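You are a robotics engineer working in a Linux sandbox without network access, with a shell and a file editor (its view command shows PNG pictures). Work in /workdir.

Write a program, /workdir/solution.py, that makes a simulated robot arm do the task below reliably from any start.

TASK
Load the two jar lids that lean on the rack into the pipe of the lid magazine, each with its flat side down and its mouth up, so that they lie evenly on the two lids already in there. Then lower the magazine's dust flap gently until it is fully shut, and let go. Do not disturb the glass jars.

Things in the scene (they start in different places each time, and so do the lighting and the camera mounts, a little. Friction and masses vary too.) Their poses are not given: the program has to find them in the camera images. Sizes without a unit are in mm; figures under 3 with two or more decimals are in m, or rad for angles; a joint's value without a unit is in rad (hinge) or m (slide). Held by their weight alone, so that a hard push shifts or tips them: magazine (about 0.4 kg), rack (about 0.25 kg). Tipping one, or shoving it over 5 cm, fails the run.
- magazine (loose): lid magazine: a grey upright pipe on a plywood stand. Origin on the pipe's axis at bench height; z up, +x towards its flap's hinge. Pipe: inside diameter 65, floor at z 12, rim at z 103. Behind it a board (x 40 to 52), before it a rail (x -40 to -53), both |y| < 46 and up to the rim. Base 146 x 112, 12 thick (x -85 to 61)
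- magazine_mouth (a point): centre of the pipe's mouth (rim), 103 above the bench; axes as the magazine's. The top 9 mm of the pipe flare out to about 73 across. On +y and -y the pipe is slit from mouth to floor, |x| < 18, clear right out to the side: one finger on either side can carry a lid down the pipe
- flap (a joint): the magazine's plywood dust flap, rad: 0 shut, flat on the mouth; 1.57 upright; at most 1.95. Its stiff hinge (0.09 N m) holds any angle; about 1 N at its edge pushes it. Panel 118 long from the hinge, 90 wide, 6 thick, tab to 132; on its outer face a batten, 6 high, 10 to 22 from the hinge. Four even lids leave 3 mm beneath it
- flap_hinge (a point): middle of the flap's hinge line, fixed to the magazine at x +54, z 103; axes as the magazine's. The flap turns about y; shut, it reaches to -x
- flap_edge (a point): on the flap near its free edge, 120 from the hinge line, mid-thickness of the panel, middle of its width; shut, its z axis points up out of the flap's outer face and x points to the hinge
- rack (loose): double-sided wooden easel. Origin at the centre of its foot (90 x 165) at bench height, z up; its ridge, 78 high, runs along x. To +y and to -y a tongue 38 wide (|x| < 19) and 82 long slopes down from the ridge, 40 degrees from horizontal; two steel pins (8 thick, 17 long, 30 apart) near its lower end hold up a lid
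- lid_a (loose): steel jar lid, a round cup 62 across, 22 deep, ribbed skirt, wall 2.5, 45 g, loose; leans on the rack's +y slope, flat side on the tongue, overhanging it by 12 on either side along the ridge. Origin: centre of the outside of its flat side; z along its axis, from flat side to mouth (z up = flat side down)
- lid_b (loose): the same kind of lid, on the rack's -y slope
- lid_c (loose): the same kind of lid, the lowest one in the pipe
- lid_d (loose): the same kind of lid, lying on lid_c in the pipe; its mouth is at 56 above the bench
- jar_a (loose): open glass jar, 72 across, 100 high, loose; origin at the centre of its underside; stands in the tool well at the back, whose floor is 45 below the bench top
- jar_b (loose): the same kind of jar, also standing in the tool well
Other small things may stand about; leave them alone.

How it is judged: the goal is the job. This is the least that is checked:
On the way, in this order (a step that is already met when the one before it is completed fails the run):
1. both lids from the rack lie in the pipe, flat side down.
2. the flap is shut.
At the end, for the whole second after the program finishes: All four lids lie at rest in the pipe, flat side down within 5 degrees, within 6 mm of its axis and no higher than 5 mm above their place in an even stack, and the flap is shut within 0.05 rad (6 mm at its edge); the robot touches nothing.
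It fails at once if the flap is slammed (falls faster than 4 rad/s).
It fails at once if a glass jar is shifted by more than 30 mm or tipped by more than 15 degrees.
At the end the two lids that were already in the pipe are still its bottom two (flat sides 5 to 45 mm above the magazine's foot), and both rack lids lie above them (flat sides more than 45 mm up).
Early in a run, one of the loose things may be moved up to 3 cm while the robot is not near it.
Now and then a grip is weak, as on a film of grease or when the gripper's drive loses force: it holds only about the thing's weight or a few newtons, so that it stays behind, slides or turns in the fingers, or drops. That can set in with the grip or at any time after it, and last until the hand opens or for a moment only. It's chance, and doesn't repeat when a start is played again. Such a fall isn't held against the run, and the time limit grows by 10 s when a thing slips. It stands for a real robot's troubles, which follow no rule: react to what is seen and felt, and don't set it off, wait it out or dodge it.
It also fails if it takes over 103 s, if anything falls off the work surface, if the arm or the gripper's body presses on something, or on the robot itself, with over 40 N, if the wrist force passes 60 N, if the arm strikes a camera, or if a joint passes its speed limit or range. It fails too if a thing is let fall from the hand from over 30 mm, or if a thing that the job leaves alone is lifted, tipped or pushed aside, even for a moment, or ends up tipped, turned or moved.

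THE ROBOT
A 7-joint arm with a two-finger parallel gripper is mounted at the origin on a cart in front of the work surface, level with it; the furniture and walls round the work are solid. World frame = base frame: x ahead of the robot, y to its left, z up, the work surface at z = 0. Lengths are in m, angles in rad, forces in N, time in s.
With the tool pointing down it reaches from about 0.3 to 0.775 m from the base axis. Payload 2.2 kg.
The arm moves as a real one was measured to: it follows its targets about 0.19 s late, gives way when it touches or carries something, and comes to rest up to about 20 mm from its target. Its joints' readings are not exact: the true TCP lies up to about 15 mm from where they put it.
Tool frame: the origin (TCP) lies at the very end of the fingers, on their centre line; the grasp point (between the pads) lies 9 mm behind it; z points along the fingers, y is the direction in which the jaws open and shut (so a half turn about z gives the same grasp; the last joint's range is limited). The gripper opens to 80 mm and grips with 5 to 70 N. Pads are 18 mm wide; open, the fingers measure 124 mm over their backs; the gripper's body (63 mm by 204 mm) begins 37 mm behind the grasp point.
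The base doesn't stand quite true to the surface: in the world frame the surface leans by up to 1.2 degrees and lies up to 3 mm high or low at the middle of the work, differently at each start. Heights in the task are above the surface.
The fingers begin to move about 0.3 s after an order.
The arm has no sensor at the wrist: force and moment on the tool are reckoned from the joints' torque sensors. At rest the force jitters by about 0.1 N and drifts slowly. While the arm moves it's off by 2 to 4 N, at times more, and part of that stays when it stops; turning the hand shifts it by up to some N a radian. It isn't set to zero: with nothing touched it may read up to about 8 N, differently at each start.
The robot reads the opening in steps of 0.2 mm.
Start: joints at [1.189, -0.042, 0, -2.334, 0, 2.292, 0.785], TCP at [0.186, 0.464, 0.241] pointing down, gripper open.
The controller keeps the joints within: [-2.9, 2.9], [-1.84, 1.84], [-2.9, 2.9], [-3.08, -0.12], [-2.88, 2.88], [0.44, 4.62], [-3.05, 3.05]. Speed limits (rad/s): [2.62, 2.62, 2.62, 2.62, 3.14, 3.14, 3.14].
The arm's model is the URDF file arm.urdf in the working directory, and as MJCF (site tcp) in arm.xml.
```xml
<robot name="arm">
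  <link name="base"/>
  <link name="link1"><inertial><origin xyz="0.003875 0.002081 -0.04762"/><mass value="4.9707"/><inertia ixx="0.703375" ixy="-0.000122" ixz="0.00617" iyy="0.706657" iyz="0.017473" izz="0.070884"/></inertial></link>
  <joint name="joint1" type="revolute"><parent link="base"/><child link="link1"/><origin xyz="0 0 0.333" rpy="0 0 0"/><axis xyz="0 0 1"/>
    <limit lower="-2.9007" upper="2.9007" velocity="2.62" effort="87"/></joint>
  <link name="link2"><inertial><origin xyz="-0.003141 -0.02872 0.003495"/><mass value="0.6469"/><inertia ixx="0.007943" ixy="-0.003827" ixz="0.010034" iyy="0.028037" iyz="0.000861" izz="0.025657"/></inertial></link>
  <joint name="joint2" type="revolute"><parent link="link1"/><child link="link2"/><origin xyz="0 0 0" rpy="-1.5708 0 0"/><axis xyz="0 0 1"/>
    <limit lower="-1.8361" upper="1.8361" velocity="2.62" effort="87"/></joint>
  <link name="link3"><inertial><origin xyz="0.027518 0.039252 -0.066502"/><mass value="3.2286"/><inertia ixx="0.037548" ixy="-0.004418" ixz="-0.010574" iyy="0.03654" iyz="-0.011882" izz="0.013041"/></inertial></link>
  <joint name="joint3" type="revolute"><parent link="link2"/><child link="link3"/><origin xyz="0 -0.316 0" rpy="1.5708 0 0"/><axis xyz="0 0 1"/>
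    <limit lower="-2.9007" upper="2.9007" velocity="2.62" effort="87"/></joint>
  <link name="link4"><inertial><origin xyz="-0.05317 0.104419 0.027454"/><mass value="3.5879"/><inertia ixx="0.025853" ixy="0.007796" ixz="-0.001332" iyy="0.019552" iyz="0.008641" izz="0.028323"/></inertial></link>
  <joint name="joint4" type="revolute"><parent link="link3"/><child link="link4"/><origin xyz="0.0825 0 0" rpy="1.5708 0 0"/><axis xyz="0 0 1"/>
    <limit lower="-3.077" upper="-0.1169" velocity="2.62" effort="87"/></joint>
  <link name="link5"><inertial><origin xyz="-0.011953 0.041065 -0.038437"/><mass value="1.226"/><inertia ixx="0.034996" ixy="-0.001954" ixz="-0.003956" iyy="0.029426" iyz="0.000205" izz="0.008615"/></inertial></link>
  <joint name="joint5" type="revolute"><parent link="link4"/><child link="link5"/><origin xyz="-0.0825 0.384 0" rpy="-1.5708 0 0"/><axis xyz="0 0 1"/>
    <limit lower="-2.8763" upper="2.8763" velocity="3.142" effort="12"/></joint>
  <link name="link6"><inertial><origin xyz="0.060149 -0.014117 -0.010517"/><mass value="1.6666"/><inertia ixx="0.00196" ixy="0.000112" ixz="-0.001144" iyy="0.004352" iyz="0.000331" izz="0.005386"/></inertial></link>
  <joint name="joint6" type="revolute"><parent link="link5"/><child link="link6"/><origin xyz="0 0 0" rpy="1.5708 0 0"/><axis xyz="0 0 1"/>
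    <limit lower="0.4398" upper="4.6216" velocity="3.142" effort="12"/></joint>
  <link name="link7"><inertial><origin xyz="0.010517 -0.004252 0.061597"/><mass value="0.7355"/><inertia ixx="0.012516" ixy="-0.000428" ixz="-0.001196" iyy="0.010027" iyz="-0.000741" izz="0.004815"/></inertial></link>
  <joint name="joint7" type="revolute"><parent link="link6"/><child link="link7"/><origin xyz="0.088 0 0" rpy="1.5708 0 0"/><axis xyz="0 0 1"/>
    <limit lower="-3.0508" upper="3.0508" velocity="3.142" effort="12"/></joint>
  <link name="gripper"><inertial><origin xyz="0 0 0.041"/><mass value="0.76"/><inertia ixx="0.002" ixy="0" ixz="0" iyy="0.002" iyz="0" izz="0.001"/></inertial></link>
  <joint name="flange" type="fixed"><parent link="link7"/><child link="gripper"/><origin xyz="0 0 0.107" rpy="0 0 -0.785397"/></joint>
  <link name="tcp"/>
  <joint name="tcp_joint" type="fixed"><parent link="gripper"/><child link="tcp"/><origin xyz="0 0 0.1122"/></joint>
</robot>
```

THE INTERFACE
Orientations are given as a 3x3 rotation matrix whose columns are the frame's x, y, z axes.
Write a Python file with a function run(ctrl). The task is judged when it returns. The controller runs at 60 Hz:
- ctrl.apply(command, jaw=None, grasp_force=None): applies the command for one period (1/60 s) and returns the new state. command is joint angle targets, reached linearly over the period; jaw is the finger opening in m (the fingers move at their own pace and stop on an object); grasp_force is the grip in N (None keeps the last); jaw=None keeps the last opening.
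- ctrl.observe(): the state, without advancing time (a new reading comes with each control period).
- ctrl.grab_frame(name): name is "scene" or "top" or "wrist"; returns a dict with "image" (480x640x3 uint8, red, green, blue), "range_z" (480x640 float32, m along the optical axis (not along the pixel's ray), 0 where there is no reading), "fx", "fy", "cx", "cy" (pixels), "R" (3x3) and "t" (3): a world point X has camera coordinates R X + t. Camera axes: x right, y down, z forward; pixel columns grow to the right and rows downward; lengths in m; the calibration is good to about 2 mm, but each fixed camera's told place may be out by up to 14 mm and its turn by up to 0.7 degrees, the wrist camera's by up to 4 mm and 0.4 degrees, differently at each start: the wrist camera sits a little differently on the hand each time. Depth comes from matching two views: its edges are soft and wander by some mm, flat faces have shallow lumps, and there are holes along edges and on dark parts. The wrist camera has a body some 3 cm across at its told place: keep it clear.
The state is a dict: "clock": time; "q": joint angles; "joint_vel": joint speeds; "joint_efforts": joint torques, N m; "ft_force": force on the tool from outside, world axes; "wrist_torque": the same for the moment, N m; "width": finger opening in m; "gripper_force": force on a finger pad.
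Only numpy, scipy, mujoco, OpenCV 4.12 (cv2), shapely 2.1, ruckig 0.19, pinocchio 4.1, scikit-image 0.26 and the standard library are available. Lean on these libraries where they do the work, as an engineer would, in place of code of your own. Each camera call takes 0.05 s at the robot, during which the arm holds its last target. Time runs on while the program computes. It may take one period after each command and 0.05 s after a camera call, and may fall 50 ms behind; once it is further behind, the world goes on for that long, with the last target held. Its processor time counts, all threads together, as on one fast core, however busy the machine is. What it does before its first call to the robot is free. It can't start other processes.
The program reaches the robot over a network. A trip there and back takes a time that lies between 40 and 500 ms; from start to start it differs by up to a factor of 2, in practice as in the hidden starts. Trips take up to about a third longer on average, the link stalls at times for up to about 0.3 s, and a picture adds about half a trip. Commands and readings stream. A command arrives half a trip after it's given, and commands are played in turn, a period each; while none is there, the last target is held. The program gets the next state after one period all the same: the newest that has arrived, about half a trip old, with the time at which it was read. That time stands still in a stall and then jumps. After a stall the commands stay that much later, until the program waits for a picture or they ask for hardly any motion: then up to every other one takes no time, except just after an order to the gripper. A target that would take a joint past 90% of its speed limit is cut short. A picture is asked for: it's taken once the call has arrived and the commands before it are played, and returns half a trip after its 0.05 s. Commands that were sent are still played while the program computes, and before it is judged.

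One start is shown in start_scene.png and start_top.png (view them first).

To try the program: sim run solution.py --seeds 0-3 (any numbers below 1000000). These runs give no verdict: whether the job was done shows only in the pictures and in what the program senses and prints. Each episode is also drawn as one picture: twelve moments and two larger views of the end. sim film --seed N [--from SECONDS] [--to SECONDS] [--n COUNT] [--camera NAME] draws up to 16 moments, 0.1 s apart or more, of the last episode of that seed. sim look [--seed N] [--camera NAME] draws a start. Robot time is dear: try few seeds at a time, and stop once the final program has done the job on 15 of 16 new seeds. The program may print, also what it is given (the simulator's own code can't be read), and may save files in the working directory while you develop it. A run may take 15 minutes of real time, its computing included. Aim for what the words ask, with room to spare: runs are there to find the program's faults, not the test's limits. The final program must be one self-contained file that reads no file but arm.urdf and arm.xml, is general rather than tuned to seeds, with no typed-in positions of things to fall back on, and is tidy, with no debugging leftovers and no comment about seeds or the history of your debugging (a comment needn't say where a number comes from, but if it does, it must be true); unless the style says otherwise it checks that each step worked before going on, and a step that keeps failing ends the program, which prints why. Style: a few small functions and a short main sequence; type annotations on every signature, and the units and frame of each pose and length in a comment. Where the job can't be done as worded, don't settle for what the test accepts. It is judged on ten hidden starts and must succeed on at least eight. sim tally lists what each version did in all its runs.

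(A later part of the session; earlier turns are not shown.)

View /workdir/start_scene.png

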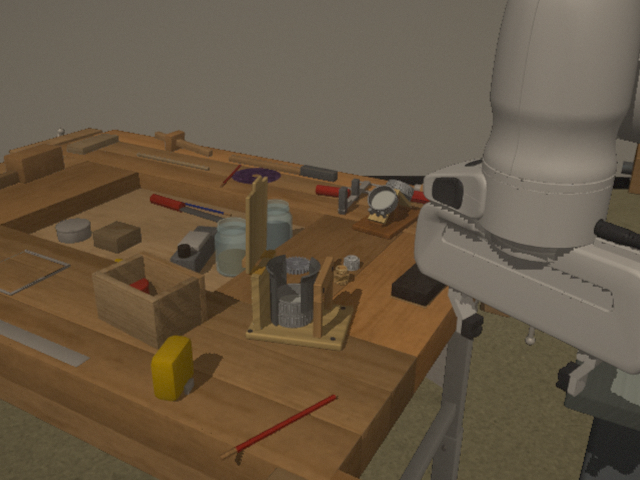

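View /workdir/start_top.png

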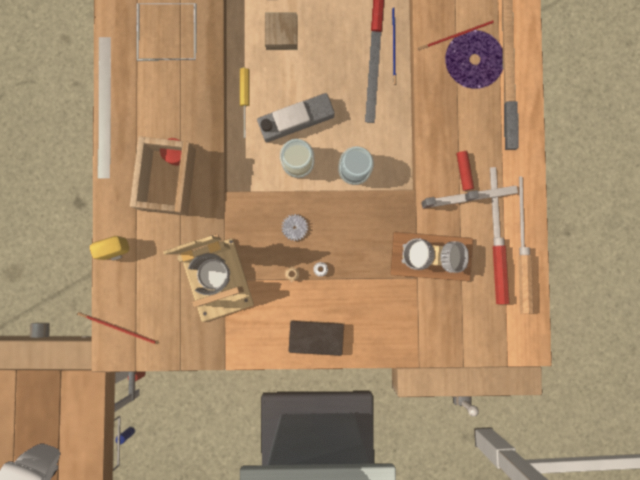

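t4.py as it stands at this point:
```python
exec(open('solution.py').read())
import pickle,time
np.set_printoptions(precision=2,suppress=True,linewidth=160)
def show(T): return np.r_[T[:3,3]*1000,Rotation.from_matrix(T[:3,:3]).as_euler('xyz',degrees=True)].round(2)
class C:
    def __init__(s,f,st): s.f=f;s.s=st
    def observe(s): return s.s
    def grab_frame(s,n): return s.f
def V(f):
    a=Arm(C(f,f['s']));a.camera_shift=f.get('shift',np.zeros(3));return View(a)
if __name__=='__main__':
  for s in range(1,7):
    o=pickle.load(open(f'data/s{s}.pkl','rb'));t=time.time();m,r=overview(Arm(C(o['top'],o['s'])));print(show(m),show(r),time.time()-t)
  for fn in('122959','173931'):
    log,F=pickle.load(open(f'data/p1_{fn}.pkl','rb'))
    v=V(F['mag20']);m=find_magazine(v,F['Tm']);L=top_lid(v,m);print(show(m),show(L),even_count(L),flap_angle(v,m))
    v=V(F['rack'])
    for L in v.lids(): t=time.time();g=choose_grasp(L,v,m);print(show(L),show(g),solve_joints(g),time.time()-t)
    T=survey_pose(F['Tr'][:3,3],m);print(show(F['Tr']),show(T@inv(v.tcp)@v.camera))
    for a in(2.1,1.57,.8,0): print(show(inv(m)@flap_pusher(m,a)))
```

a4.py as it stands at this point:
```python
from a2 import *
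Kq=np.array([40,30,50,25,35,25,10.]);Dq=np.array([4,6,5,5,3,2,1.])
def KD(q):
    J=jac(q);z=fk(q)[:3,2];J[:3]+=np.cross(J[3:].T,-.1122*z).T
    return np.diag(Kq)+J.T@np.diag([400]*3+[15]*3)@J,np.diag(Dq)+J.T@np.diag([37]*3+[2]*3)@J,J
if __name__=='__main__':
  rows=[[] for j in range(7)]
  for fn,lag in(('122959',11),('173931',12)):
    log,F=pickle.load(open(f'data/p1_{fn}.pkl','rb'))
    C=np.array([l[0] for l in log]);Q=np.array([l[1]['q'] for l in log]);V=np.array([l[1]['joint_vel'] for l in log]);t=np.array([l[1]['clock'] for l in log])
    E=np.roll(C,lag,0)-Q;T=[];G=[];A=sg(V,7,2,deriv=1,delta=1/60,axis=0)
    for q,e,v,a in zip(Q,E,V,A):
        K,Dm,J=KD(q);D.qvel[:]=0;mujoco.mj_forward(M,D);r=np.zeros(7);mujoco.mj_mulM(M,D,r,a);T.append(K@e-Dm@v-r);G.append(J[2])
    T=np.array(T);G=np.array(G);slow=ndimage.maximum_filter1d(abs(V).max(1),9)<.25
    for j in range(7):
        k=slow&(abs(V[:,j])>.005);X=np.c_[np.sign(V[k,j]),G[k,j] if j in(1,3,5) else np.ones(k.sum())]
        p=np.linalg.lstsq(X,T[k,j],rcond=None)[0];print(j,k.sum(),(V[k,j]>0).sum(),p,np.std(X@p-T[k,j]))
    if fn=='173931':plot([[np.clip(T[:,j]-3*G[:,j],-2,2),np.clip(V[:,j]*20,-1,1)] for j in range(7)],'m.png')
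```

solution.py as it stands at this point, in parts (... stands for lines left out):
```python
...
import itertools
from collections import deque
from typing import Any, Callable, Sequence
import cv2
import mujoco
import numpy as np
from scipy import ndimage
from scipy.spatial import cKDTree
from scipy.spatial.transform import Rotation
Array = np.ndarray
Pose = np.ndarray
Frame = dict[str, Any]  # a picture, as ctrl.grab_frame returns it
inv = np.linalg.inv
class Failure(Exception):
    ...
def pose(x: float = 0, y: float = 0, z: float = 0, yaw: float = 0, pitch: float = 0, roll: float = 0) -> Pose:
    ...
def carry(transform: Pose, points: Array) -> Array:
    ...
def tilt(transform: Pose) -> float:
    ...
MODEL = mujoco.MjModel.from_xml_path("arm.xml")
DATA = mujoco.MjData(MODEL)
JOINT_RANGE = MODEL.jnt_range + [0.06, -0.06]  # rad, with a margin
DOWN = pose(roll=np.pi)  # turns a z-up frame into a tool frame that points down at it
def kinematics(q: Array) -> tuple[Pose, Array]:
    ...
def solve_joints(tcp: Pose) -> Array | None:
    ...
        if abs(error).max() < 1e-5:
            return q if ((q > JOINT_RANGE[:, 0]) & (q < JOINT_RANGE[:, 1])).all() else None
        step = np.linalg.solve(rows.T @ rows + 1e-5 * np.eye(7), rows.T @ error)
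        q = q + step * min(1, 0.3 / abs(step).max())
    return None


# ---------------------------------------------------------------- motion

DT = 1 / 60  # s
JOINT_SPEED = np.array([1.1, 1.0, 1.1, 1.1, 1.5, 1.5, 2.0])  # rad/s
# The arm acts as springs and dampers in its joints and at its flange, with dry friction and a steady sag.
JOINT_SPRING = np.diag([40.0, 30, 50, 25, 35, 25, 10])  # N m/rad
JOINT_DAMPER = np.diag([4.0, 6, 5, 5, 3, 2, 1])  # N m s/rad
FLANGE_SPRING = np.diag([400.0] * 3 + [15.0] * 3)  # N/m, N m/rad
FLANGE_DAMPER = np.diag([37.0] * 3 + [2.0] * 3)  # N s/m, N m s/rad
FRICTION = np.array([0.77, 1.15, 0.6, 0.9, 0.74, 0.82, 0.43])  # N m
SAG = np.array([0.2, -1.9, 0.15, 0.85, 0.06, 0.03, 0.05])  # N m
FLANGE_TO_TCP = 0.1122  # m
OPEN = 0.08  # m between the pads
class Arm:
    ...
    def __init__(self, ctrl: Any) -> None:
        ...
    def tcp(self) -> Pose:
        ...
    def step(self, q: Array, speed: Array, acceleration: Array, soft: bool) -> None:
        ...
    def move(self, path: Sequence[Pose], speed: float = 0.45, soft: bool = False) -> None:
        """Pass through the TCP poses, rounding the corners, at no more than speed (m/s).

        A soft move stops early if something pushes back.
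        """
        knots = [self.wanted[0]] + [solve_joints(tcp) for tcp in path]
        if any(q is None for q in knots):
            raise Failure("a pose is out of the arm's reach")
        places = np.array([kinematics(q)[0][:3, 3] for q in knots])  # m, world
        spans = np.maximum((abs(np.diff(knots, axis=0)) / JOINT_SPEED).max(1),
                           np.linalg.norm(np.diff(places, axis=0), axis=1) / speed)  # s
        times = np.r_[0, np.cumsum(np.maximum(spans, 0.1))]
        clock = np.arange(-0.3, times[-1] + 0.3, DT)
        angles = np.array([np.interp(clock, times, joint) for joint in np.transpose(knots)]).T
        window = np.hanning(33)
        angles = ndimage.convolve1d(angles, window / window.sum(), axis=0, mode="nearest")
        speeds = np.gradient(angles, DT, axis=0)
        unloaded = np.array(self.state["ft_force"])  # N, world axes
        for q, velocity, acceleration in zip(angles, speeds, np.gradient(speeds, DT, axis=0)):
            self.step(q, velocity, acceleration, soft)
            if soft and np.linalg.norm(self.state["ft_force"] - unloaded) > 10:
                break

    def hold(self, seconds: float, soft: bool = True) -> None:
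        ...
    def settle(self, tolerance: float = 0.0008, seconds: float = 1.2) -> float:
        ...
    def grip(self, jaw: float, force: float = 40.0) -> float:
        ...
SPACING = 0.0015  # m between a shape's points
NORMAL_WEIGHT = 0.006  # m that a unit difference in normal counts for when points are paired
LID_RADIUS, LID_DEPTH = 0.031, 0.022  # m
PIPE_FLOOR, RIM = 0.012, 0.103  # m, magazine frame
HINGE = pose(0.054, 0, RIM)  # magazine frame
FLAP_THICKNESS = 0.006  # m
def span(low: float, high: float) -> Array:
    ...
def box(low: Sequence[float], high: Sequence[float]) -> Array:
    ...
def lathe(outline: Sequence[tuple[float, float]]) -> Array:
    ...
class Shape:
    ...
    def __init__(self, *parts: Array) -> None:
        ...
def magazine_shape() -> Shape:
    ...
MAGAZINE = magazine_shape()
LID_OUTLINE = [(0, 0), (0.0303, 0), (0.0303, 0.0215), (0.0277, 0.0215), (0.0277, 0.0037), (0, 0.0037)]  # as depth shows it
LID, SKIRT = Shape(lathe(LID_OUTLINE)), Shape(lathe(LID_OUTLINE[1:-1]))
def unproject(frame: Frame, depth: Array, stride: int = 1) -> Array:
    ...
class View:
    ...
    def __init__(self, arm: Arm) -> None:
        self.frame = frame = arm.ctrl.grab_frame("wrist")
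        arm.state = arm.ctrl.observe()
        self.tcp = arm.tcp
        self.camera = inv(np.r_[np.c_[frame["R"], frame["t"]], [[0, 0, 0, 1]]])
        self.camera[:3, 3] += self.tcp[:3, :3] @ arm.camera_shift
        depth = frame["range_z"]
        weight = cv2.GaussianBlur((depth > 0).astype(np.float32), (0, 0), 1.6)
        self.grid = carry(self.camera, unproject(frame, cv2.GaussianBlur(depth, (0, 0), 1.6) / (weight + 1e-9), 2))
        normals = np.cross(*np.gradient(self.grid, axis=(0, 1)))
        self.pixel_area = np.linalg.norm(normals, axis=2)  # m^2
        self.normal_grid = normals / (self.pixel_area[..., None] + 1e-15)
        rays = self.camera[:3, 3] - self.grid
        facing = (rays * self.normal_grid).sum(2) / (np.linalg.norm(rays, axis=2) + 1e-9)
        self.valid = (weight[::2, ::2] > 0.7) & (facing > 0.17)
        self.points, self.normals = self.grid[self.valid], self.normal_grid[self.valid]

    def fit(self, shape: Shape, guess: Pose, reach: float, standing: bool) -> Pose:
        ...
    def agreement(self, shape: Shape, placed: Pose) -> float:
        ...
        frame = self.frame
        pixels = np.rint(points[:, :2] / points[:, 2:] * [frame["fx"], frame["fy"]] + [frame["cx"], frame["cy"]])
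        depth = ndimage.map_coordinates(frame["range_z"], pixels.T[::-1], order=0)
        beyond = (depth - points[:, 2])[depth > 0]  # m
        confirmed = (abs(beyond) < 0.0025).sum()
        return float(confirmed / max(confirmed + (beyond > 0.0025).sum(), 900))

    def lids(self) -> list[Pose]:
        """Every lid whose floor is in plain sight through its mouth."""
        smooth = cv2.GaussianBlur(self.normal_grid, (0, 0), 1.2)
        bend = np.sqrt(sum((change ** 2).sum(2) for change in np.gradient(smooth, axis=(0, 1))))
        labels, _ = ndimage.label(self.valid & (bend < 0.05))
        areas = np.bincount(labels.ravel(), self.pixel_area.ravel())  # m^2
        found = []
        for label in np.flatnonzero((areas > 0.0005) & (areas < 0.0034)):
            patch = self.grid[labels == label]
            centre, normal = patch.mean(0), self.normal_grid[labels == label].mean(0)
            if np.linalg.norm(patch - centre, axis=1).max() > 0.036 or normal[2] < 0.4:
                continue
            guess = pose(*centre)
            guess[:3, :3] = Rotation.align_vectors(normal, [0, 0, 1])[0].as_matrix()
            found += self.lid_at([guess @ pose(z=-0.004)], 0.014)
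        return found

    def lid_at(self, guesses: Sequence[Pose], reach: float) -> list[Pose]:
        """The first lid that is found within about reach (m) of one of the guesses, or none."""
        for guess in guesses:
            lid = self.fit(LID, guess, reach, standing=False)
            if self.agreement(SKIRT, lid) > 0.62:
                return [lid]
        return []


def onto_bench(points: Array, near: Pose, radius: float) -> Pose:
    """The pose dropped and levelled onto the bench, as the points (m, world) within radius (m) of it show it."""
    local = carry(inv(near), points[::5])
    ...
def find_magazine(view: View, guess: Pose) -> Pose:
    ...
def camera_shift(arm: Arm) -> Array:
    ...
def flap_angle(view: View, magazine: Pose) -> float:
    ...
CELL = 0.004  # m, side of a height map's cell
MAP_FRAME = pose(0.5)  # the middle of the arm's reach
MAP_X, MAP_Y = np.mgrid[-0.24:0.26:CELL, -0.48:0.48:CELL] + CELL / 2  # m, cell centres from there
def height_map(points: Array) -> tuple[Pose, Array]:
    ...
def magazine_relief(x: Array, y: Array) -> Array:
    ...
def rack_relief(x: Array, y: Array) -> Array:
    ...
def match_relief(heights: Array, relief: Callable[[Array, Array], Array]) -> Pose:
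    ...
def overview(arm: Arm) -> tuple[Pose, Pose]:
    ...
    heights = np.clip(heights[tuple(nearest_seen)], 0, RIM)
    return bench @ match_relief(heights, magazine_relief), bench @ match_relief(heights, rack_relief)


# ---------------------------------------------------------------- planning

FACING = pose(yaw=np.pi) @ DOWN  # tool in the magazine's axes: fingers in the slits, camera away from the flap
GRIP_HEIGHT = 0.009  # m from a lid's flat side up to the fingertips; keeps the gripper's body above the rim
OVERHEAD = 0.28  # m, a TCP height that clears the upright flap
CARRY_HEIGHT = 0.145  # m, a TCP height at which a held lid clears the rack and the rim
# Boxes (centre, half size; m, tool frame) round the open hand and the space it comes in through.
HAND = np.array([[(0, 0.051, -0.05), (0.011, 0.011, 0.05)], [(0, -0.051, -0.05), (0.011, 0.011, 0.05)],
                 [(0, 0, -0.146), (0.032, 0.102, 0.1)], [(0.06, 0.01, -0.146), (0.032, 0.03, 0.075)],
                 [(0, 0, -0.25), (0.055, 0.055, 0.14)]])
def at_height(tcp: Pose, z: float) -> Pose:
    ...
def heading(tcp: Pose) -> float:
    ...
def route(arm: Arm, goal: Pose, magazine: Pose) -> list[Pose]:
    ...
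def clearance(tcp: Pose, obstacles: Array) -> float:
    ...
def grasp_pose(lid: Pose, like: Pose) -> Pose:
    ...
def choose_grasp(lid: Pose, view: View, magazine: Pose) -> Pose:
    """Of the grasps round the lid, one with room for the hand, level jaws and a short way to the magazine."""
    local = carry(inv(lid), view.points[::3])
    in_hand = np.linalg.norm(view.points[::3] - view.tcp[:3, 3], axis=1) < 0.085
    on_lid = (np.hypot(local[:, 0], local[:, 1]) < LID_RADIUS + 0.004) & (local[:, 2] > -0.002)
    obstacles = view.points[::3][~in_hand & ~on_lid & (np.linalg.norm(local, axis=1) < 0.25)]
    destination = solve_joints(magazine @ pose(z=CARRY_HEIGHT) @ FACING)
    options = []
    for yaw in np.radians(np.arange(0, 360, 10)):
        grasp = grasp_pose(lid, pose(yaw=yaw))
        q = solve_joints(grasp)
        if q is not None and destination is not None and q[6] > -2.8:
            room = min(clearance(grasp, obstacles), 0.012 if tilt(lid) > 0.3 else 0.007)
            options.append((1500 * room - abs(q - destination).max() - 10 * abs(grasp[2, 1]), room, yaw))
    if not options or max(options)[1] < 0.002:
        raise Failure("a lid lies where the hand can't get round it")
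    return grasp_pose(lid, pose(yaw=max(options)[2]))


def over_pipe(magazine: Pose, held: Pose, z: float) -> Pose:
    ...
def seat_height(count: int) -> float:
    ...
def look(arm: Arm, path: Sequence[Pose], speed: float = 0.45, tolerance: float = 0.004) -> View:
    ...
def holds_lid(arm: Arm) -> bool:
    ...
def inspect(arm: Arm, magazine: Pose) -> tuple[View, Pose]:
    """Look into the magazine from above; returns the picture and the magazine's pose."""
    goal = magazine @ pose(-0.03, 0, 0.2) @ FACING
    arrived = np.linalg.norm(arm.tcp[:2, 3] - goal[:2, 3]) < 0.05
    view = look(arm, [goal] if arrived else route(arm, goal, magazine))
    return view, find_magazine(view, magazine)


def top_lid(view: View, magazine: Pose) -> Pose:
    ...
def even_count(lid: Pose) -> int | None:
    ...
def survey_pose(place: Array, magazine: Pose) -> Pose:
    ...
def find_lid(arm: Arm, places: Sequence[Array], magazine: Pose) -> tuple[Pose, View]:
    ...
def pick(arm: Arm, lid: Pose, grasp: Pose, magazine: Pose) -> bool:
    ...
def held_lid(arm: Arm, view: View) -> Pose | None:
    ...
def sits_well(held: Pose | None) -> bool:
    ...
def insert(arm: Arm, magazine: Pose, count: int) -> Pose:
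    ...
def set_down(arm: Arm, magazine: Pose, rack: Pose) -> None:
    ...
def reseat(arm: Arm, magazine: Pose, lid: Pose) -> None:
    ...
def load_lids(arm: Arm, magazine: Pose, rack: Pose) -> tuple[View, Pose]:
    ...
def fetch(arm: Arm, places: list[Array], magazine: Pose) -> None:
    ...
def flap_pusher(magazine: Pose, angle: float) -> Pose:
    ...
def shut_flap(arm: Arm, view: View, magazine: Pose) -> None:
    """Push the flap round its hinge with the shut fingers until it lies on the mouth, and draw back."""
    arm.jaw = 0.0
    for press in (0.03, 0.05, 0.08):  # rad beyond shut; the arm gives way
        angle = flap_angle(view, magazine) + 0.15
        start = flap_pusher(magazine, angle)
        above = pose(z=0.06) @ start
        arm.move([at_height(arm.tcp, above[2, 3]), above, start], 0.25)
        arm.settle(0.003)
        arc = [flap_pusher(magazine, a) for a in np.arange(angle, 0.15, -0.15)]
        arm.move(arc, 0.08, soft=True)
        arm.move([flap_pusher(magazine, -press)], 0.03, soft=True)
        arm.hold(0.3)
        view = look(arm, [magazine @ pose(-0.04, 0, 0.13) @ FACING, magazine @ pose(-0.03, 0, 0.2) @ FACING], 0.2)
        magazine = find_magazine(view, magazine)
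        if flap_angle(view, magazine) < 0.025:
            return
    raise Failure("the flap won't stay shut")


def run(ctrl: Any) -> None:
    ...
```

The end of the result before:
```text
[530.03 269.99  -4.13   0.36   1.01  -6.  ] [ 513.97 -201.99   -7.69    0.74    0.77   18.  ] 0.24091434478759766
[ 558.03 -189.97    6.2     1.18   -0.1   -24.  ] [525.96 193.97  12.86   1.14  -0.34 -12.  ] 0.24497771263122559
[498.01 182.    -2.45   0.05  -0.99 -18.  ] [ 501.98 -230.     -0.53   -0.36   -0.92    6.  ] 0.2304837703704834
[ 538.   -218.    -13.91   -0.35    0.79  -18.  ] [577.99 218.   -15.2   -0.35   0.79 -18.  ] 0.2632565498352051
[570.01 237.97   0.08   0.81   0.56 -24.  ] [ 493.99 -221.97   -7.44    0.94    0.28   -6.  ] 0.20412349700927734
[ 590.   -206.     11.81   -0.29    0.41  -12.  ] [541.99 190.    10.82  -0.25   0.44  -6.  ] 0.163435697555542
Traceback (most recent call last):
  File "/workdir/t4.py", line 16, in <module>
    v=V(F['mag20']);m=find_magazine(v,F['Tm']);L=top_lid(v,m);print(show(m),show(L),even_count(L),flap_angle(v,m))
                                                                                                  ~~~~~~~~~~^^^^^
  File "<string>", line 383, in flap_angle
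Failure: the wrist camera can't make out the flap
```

```bash
cd /workdir; python3 - <<'E'
s=open('solution.py').read()
s=s.replace("goal = magazine @ pose(-0.03, 0, 0.2) @ FACING","goal = magazine @ INSPECTING")
s=s.replace("magazine @ pose(-0.03, 0, 0.2) @ FACING]","magazine @ INSPECTING]")
s=s.replace("GRIP_HEIGHT = 0.009 ","INSPECTING = pose(-0.025, 0, 0.215, pitch=-0.17) @ FACING  # magazine frame: the camera sees pipe and flap\nGRIP_HEIGHT = 0.009 ")
open('solution.py','w').write(s)
E
sed -i 's/,flap_angle(v,m))/)/' t4.py; OMP_NUM_THREADS=1 python3 t4.py | tail -n +7
```

```text
[550.91 234.87   3.53  -0.48   0.2   -6.26] [-1.36 -0.47 34.5   0.46  1.51 -0.53] 2
[ 511.   -201.09   57.43  -39.59   -9.69    4.19] [ 509.42 -195.46   64.26 -175.17   40.33  113.13] [-0.28  0.43 -0.   -2.27 -1.54  2.55 -0.03] 0.30747294425964355
[ 514. -202.    0.    0.    0.   18.] [ 514.01 -199.9   290.23 -179.86    0.01   -0.07]
[138.19   0.   195.07 180.     9.74 180.  ]
[ 73.27   0.   210.3  180.     9.74 180.  ]
[ -5.98  -0.   184.03 180.     9.74 180.  ]
[-42.13  -0.   110.52 180.     9.74 180.  ]
[ 553.35 -203.87   -3.18    0.51   -0.28  -26.66] [-0.76 -0.28 34.28  0.1   1.07 -1.33] 2
[531.53 209.89  56.13 -37.25  14.54   1.33] [ 533.2   215.37   63.06 -176.72  -39.49 -112.09] [ 0.53  0.76 -0.   -1.63 -0.46  1.82 -2.78] 0.28589677810668945
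[526. 194.   0.   0.   0. -12.] [ 526.    196.1   290.23 -179.86    0.01   -0.07]
[138.19  -0.   195.07 180.     9.74 180.  ]
[ 73.27   0.   210.3  180.     9.74 180.  ]
[ -5.98   0.   184.03 180.     9.74 180.  ]
[-42.13   0.   110.52 180.     9.74 180.  ]
```

```bash
cd /workdir; python3 - <<'E'
s=open('solution.py').read()
s=s.replace('''        knots = [self.wanted[0]] + [solve_joints(tcp) for tcp in path]
        if any(q is None for q in knots):
            raise Failure("a pose is out of the arm's reach")
''','''        knots = [self.wanted[0]]
        for tcp in path:
            knots += straight_line(knots[-1], tcp)
''').replace("np.maximum(spans, 0.1)","np.maximum(spans, 0.02)")
s=s.replace('''

# ---------------------------------------------------------------- motion''','''

def straight_line(start: Array, goal: Pose) -> list[Array]:
    """Joint angles that take the TCP from where start puts it straight to goal."""
    end = solve_joints(goal)
    if end is None:
        raise Failure("a pose is out of the arm's reach")
    knots, origin = [], kinematics(start)[0][:3, 3]
    for share in np.linspace(0, 1, int(abs(end - start).max() / 0.2) + 2)[1:-1]:
        tcp = kinematics(start + share * (end - start))[0]
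        tcp[:3, 3] = origin + share * (goal[:3, 3] - origin)
        knots.append(solve_joints(tcp))
    return [q for q in knots if q is not None] + [end]


# ---------------------------------------------------------------- motion''')
s=s.replace("and q[6] > -2.8:","and -2.8 < q[6] < 2.0:").replace("view.points[::3]","points").replace('''    local = carry(inv(lid), points)
    in_hand''','''    points = view.points[::7]
    local = carry(inv(lid), points)
    in_hand''')
open('solution.py','w').write(s)
E
cat solution.py devtail.py > dev.py; sim run dev.py --seeds 1-2
```

```text
seed 1: ran (25.19 s, 0.96 s of it while the program computed)
  peaks (forces smoothed over 0.04 s; joint_speed as a share of its limit): {'wrist_N': 3.41, 'joint_speed': 0.65}
  printed:
    0.2 camera_shift [0. 0. 0.] 
    0.6 overview ([530.  270.   -4.5   1.2  -6. ] [ 510.  -202.    -7.6    1.2   18. ]) 
    3.1 find_magazine [550.  238.9   3.1   0.4  -6. ] v1 0.88
    3.2 top_lid [-1.  -0.3 33.9  1.  -1.2] 
    5.8 find_lid ([ 511.3 -200.1   55.7   40.5    2.4] v2) 
    5.9 choose_grasp [ 509.8 -194.4   62.5  139.5  114.1] [-0.27  0.44 -0.   -2.26 -1.51  2.54 -0.06]
    10.3 grip 0.0598 err [ 0.36 -0.27 -0.4 ] F [0.33 3.54 2.74]
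    12.1 pick True 
    14.4 held_lid [  0.3   0.1   8.8 179.9  -7.1] 
    14.4 find_magazine [549.9 238.    2.5   0.6  -6.2] v4 0.90
    15.9 held_lid [  0.2   0.2   8.8 179.9  -0.8] 
    16.0 find_magazine [549.4 237.1   2.1   0.6  -6.2] v5 0.87
    18.9 grip 0.0781 err [0.04 1.03 0.92] F [0.31 6.92 0.26]
    21.2 find_magazine [550.3 238.5   2.9   0.4  -6.3] v6 0.87
    21.3 top_lid [ 0.5  0.  56.   0.5  2.1] 
    Stopped: no lid with its mouth up is to be found on the rack or the bench.
    saved 365785
seed 2: ran (7.22 s, 0.37 s of it while the program computed)
  peaks (forces smoothed over 0.04 s; joint_speed as a share of its limit): {'wrist_N': 2.96, 'joint_speed': 0.63}
  printed:
    0.2 camera_shift [ 0.  0. -0.] 
    0.6 overview ([ 562.  -194.     6.3    1.1  -24. ] [526.  198.   12.3   1.1 -18. ]) 
    3.5 find_magazine [ 551.4 -201.4   -2.     0.8  -26.9] v1 0.89
    3.6 top_lid [-1.3  0.  34.4  1.9  1.1] 
    Stopped: no lid with its mouth up is to be found on the rack or the bench.
    saved 185091
seed 1 drawn, picture: /workdir/pics/film_10_1.png
seed 2 drawn, picture: /workdir/pics/film_10_2.png
2 run
```

```bash
cd /workdir; cat > t5.py <<'E'
from t4 import *
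import sys
def dv(f):
    z=f['range_z'];im=cv2.applyColorMap(np.clip((z-.06)/0.26*255,0,255).astype(np.uint8),cv2.COLORMAP_TURBO);im[z==0]=0;return im
def bend(v):
    smooth = cv2.GaussianBlur(v.normal_grid, (0, 0), 1.2)
    b = np.sqrt(sum((change ** 2).sum(2) for change in np.gradient(smooth, axis=(0, 1))))
    im=cv2.applyColorMap(np.clip(b/.1*255,0,255).astype(np.uint8),cv2.COLORMAP_JET);im[~v.valid]=0;return cv2.resize(im,None,fx=2,fy=2,interpolation=0)
if __name__=='__main__':
    fs=[pickle.load(open(f'data/r{a.split(":")[0]}.pkl','rb'))['views'][int(a.split(':')[1])] for a in sys.argv[1:]]
    cv2.imwrite('m.png',np.vstack([np.hstack([g(f) for f in fs]) for g in(lambda f:f['image'][...,::-1],dv,lambda f:bend(V(f)))]))
E
python3 t5.py 365785:7 185091:2 365785:5
```

View /workdir/m.png

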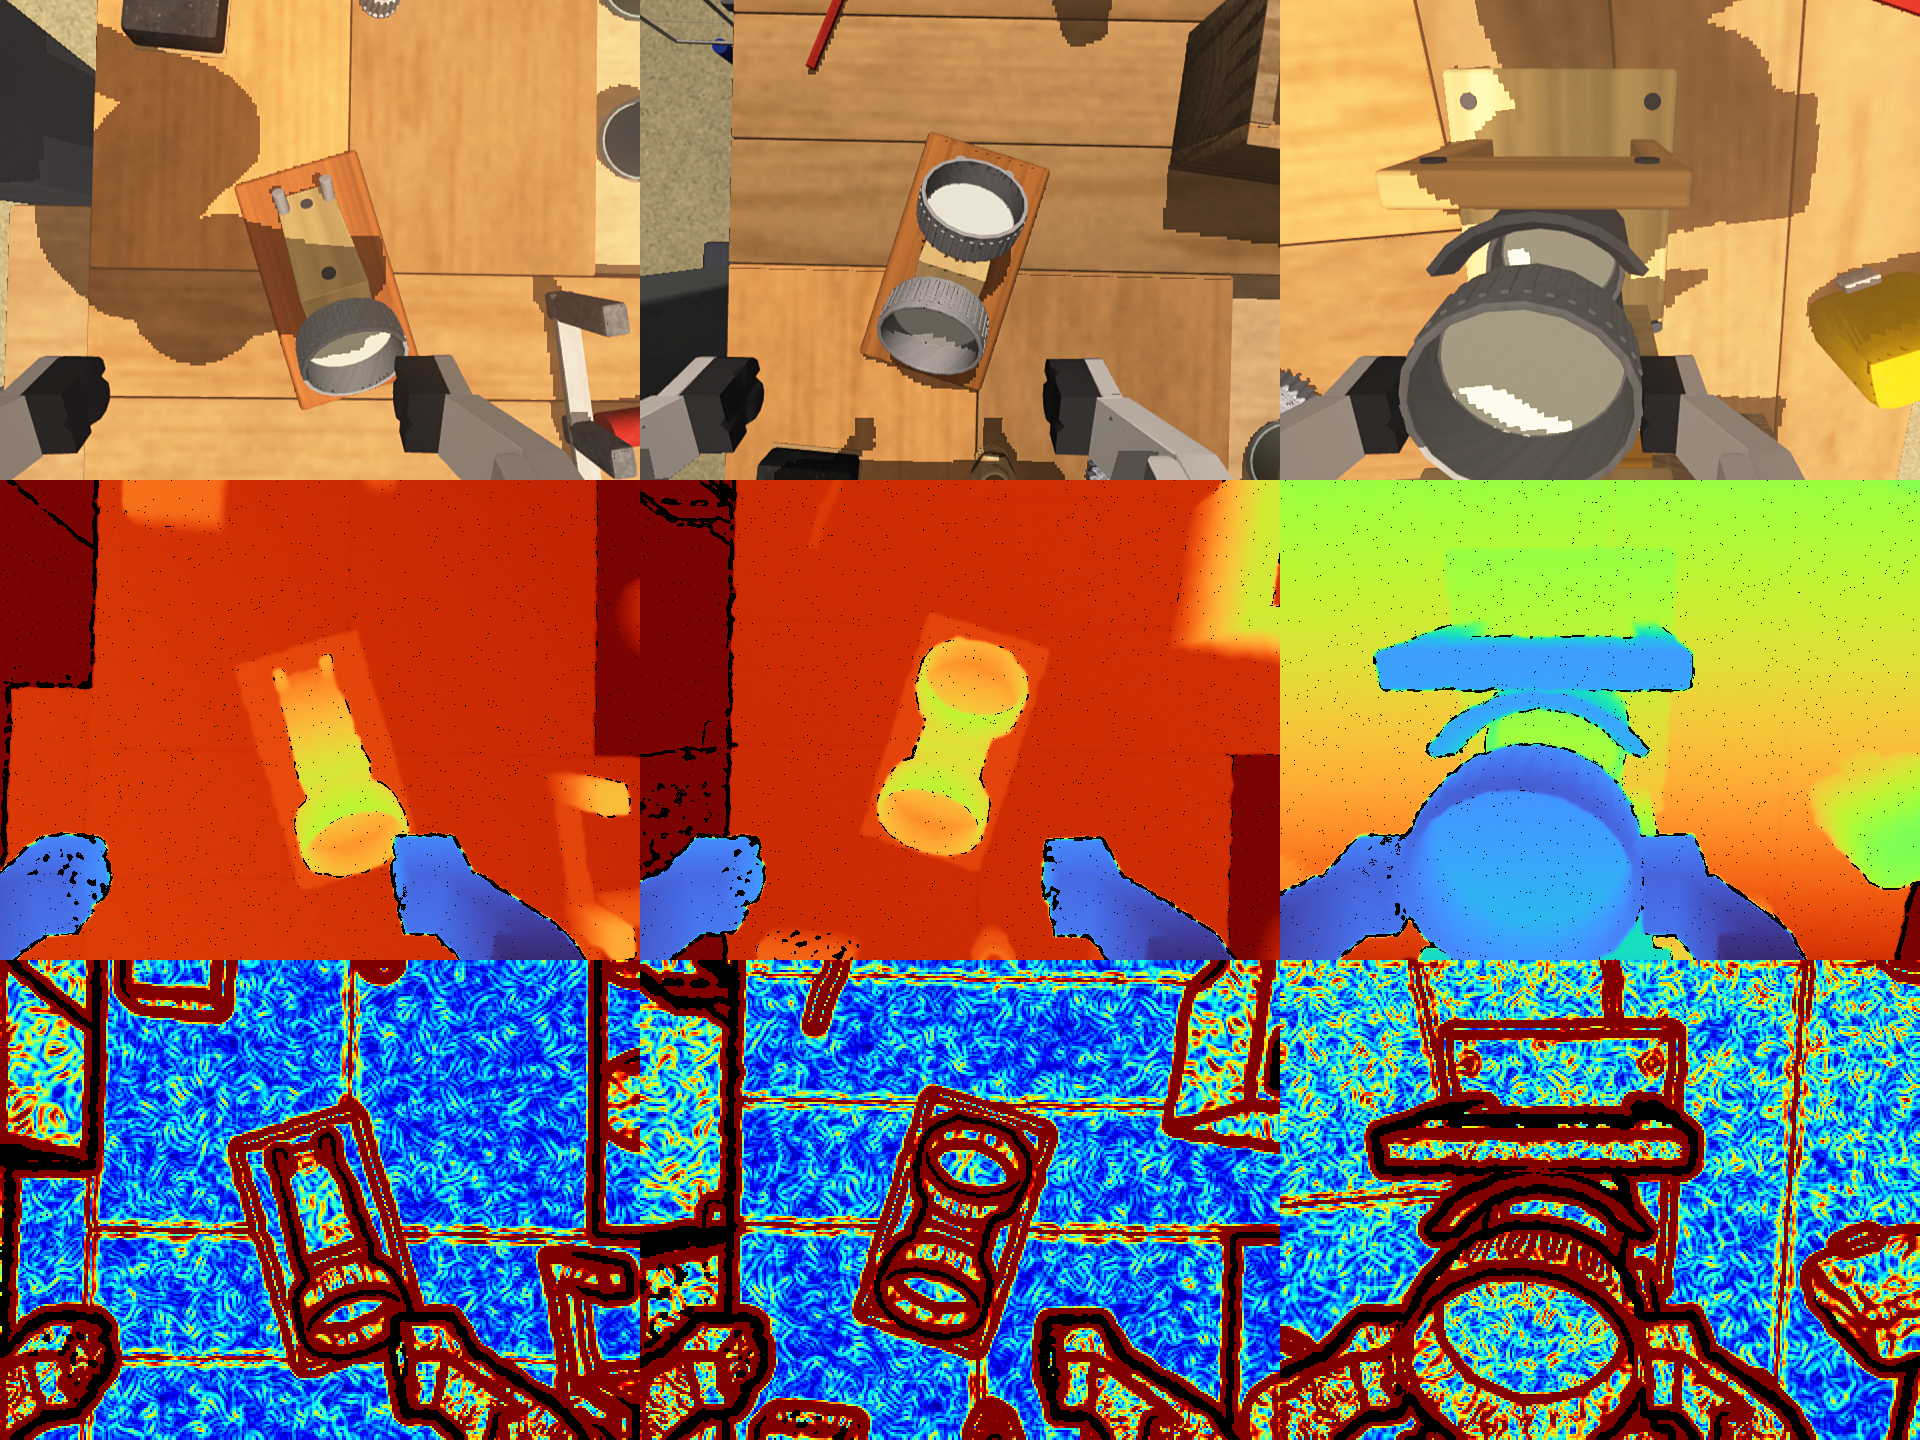

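```bash
cd /workdir; python3 - <<'E'
s=open('solution.py').read()
a=s.index("    def lids(self)");b=s.index("    def lid_at(")
s=s[:a]+'''    def lids(self) -> list[Pose]:
        """Every lid in sight with its mouth towards the camera. A skirt's normals all meet on the lid's axis."""
        distance = np.linalg.norm(self.points - self.tcp[:3, 3], axis=1)
        kept = (distance > 0.07 * (abs(carry(inv(self.tcp), self.points)[:, 2] + 0.025) < 0.03)) & (distance < 0.4)
        normals, areas = np.tile(self.normals[kept], (2, 1)), np.tile(self.areas[kept], 2)
        votes = np.vstack([self.points[kept] + radius * self.normals[kept] for radius in (0.028, -0.030)])
        corner, size = votes.min(0), 0.006  # m
        cells = ((votes - corner) / size).astype(int)
        tally = np.zeros(cells.max(0) + 1, np.float32)  # m^2 of surface
        np.add.at(tally, tuple(cells.T), areas.astype(np.float32))
        tally = ndimage.uniform_filter(tally, 2) * 8
        found = []
        for _ in range(6):
            peak = np.unravel_index(tally.argmax(), tally.shape)
            tally[tuple(slice(max(0, i - 4), i + 5) for i in peak)] = 0
            voters = np.linalg.norm(votes - corner - size * np.array(peak), axis=1) < 0.013
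            centre, axis = votes[voters].mean(0), np.linalg.eigh(normals[voters].T @ normals[voters])[1][:, 0]
            guess = pose(*centre)
            guess[:3, :3] = Rotation.align_vectors(axis * np.sign(axis[2]), [0, 0, 1])[0].as_matrix()
            if all(np.linalg.norm(centre - lid[:3, 3]) > 0.04 for lid in found):
                found += self.lid_at([guess @ pose(z=-LID_DEPTH / 2)], 0.014)
        return found

'''+s[b:]
a=s.index("        self.grid = carry");b=s.index("    def fit(")
s=s[:a]+'''        points = carry(self.camera, unproject(frame, cv2.GaussianBlur(depth, (0, 0), 1.6) / (weight + 1e-9), 2))
        normals = np.cross(*np.gradient(points, axis=(0, 1)))
        areas, rays = np.linalg.norm(normals, axis=2), self.camera[:3, 3] - points
        facing = (rays * normals).sum(2) > 0.17 * areas * np.linalg.norm(rays, axis=2)
        valid = (weight[::2, ::2] > 0.7) & facing
        self.points, self.areas = points[valid], areas[valid]  # m, m^2
        self.normals = normals[valid] / self.areas[:, None]

'''+s[b:]
open('solution.py','w').write(s)
E
cat > t6.py <<'E'
from t4 import *
import glob,sys
fs=[]
for fn in('122959','173931'):
    F=pickle.load(open(f'data/p1_{fn}.pkl','rb'))[1];fs+=[(n,F[n]) for n in('rack','lid1far','lid-1far','mag20')]
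for fn in glob.glob('data/r*.pkl'): fs+=[(fn+':%d'%i,f) for i,f in enumerate(pickle.load(open(fn,'rb'))['views']) if i]
ag=View.agreement
def g(s,sh,p):
    r=ag(s,sh,p);sc.append(round(r,2));return r
View.agreement=g
for n,f in fs:
    v=V(f);sc=[];t=time.time();L=v.lids();print(n,'%.2f'%(time.time()-t),sc,[(l[:3,3]*1000).round().tolist()+[round(np.degrees(tilt(l)))] for l in L])
E
OMP_NUM_THREADS=1 python3 t6.py
```

```text
rack 0.21 [0.78, 0.95, 0.3, 0.36, 0.33, 0.38] [[511.0, -201.0, 57.0, 41], [527.0, -255.0, 57.0, 40]]
lid1far 0.24 [0.86, 0.17, 0.16, 0.24, 0.15, 0.3] [[512.0, -198.0, 59.0, 40]]
lid-1far 0.19 [0.85, 0.96, 0.5, 0.31, 0.21, 0.22] [[525.0, -256.0, 54.0, 39], [508.0, -202.0, 52.0, 41]]
mag20 0.17 [0.55, 0.33, 0.37, 0.32, 0.32, 0.31] []
rack 0.20 [0.84, 0.96, 0.42, 0.6, 0.21, 0.21] [[532.0, 210.0, 56.0, 40], [514.0, 156.0, 54.0, 41]]
lid1far 0.19 [0.85, 0.37, 0.54, 0.39, 0.2, 0.31] [[532.0, 211.0, 60.0, 39]]
lid-1far 0.19 [0.85, 0.94, 0.46, 0.26, 0.24, 0.29] [[512.0, 155.0, 52.0, 40], [530.0, 209.0, 51.0, 40]]
mag20 0.20 [0.35, 0.64, 0.26, 0.42, 0.28] [[802.0, 6.0, 8.0, 21]]
data/r365785.pkl:1 0.30 [0.29, 0.58, 0.57, 0.32, 0.27, 0.32] []
data/r365785.pkl:2 0.19 [0.86, 0.87, 0.58, 0.45, 0.46, 0.34] [[511.0, -200.0, 56.0, 40], [528.0, -255.0, 56.0, 39]]
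data/r365785.pkl:3 0.14 [0.9, 0.13, 0.16, 0.1, 0.16, 0.1] [[514.0, -196.0, 57.0, 40]]
data/r365785.pkl:4 0.18 [0.33, 0.31, 0.34, 0.35, 0.31, 0.31] []
data/r365785.pkl:5 0.18 [0.29, 0.26, 0.28, 0.35, 0.32, 0.33] []
data/r365785.pkl:6 0.16 [0.63, 0.32, 0.44, 0.34, 0.32] [[783.0, 34.0, 13.0, 23]]
data/r365785.pkl:7 0.19 [0.89, 0.56, 0.45, 0.33, 0.33, 0.24] [[528.0, -255.0, 56.0, 38]]
data/r185091.pkl:1 0.14 [0.64, 0.69, 0.36, 0.21] [[796.0, 11.0, 12.0, 22], [780.0, -97.0, 14.0, 21]]
data/r185091.pkl:2 0.19 [0.87, 0.89, 0.49, 0.31, 0.28, 0.3] [[532.0, 212.0, 56.0, 40], [514.0, 157.0, 56.0, 39]]
```

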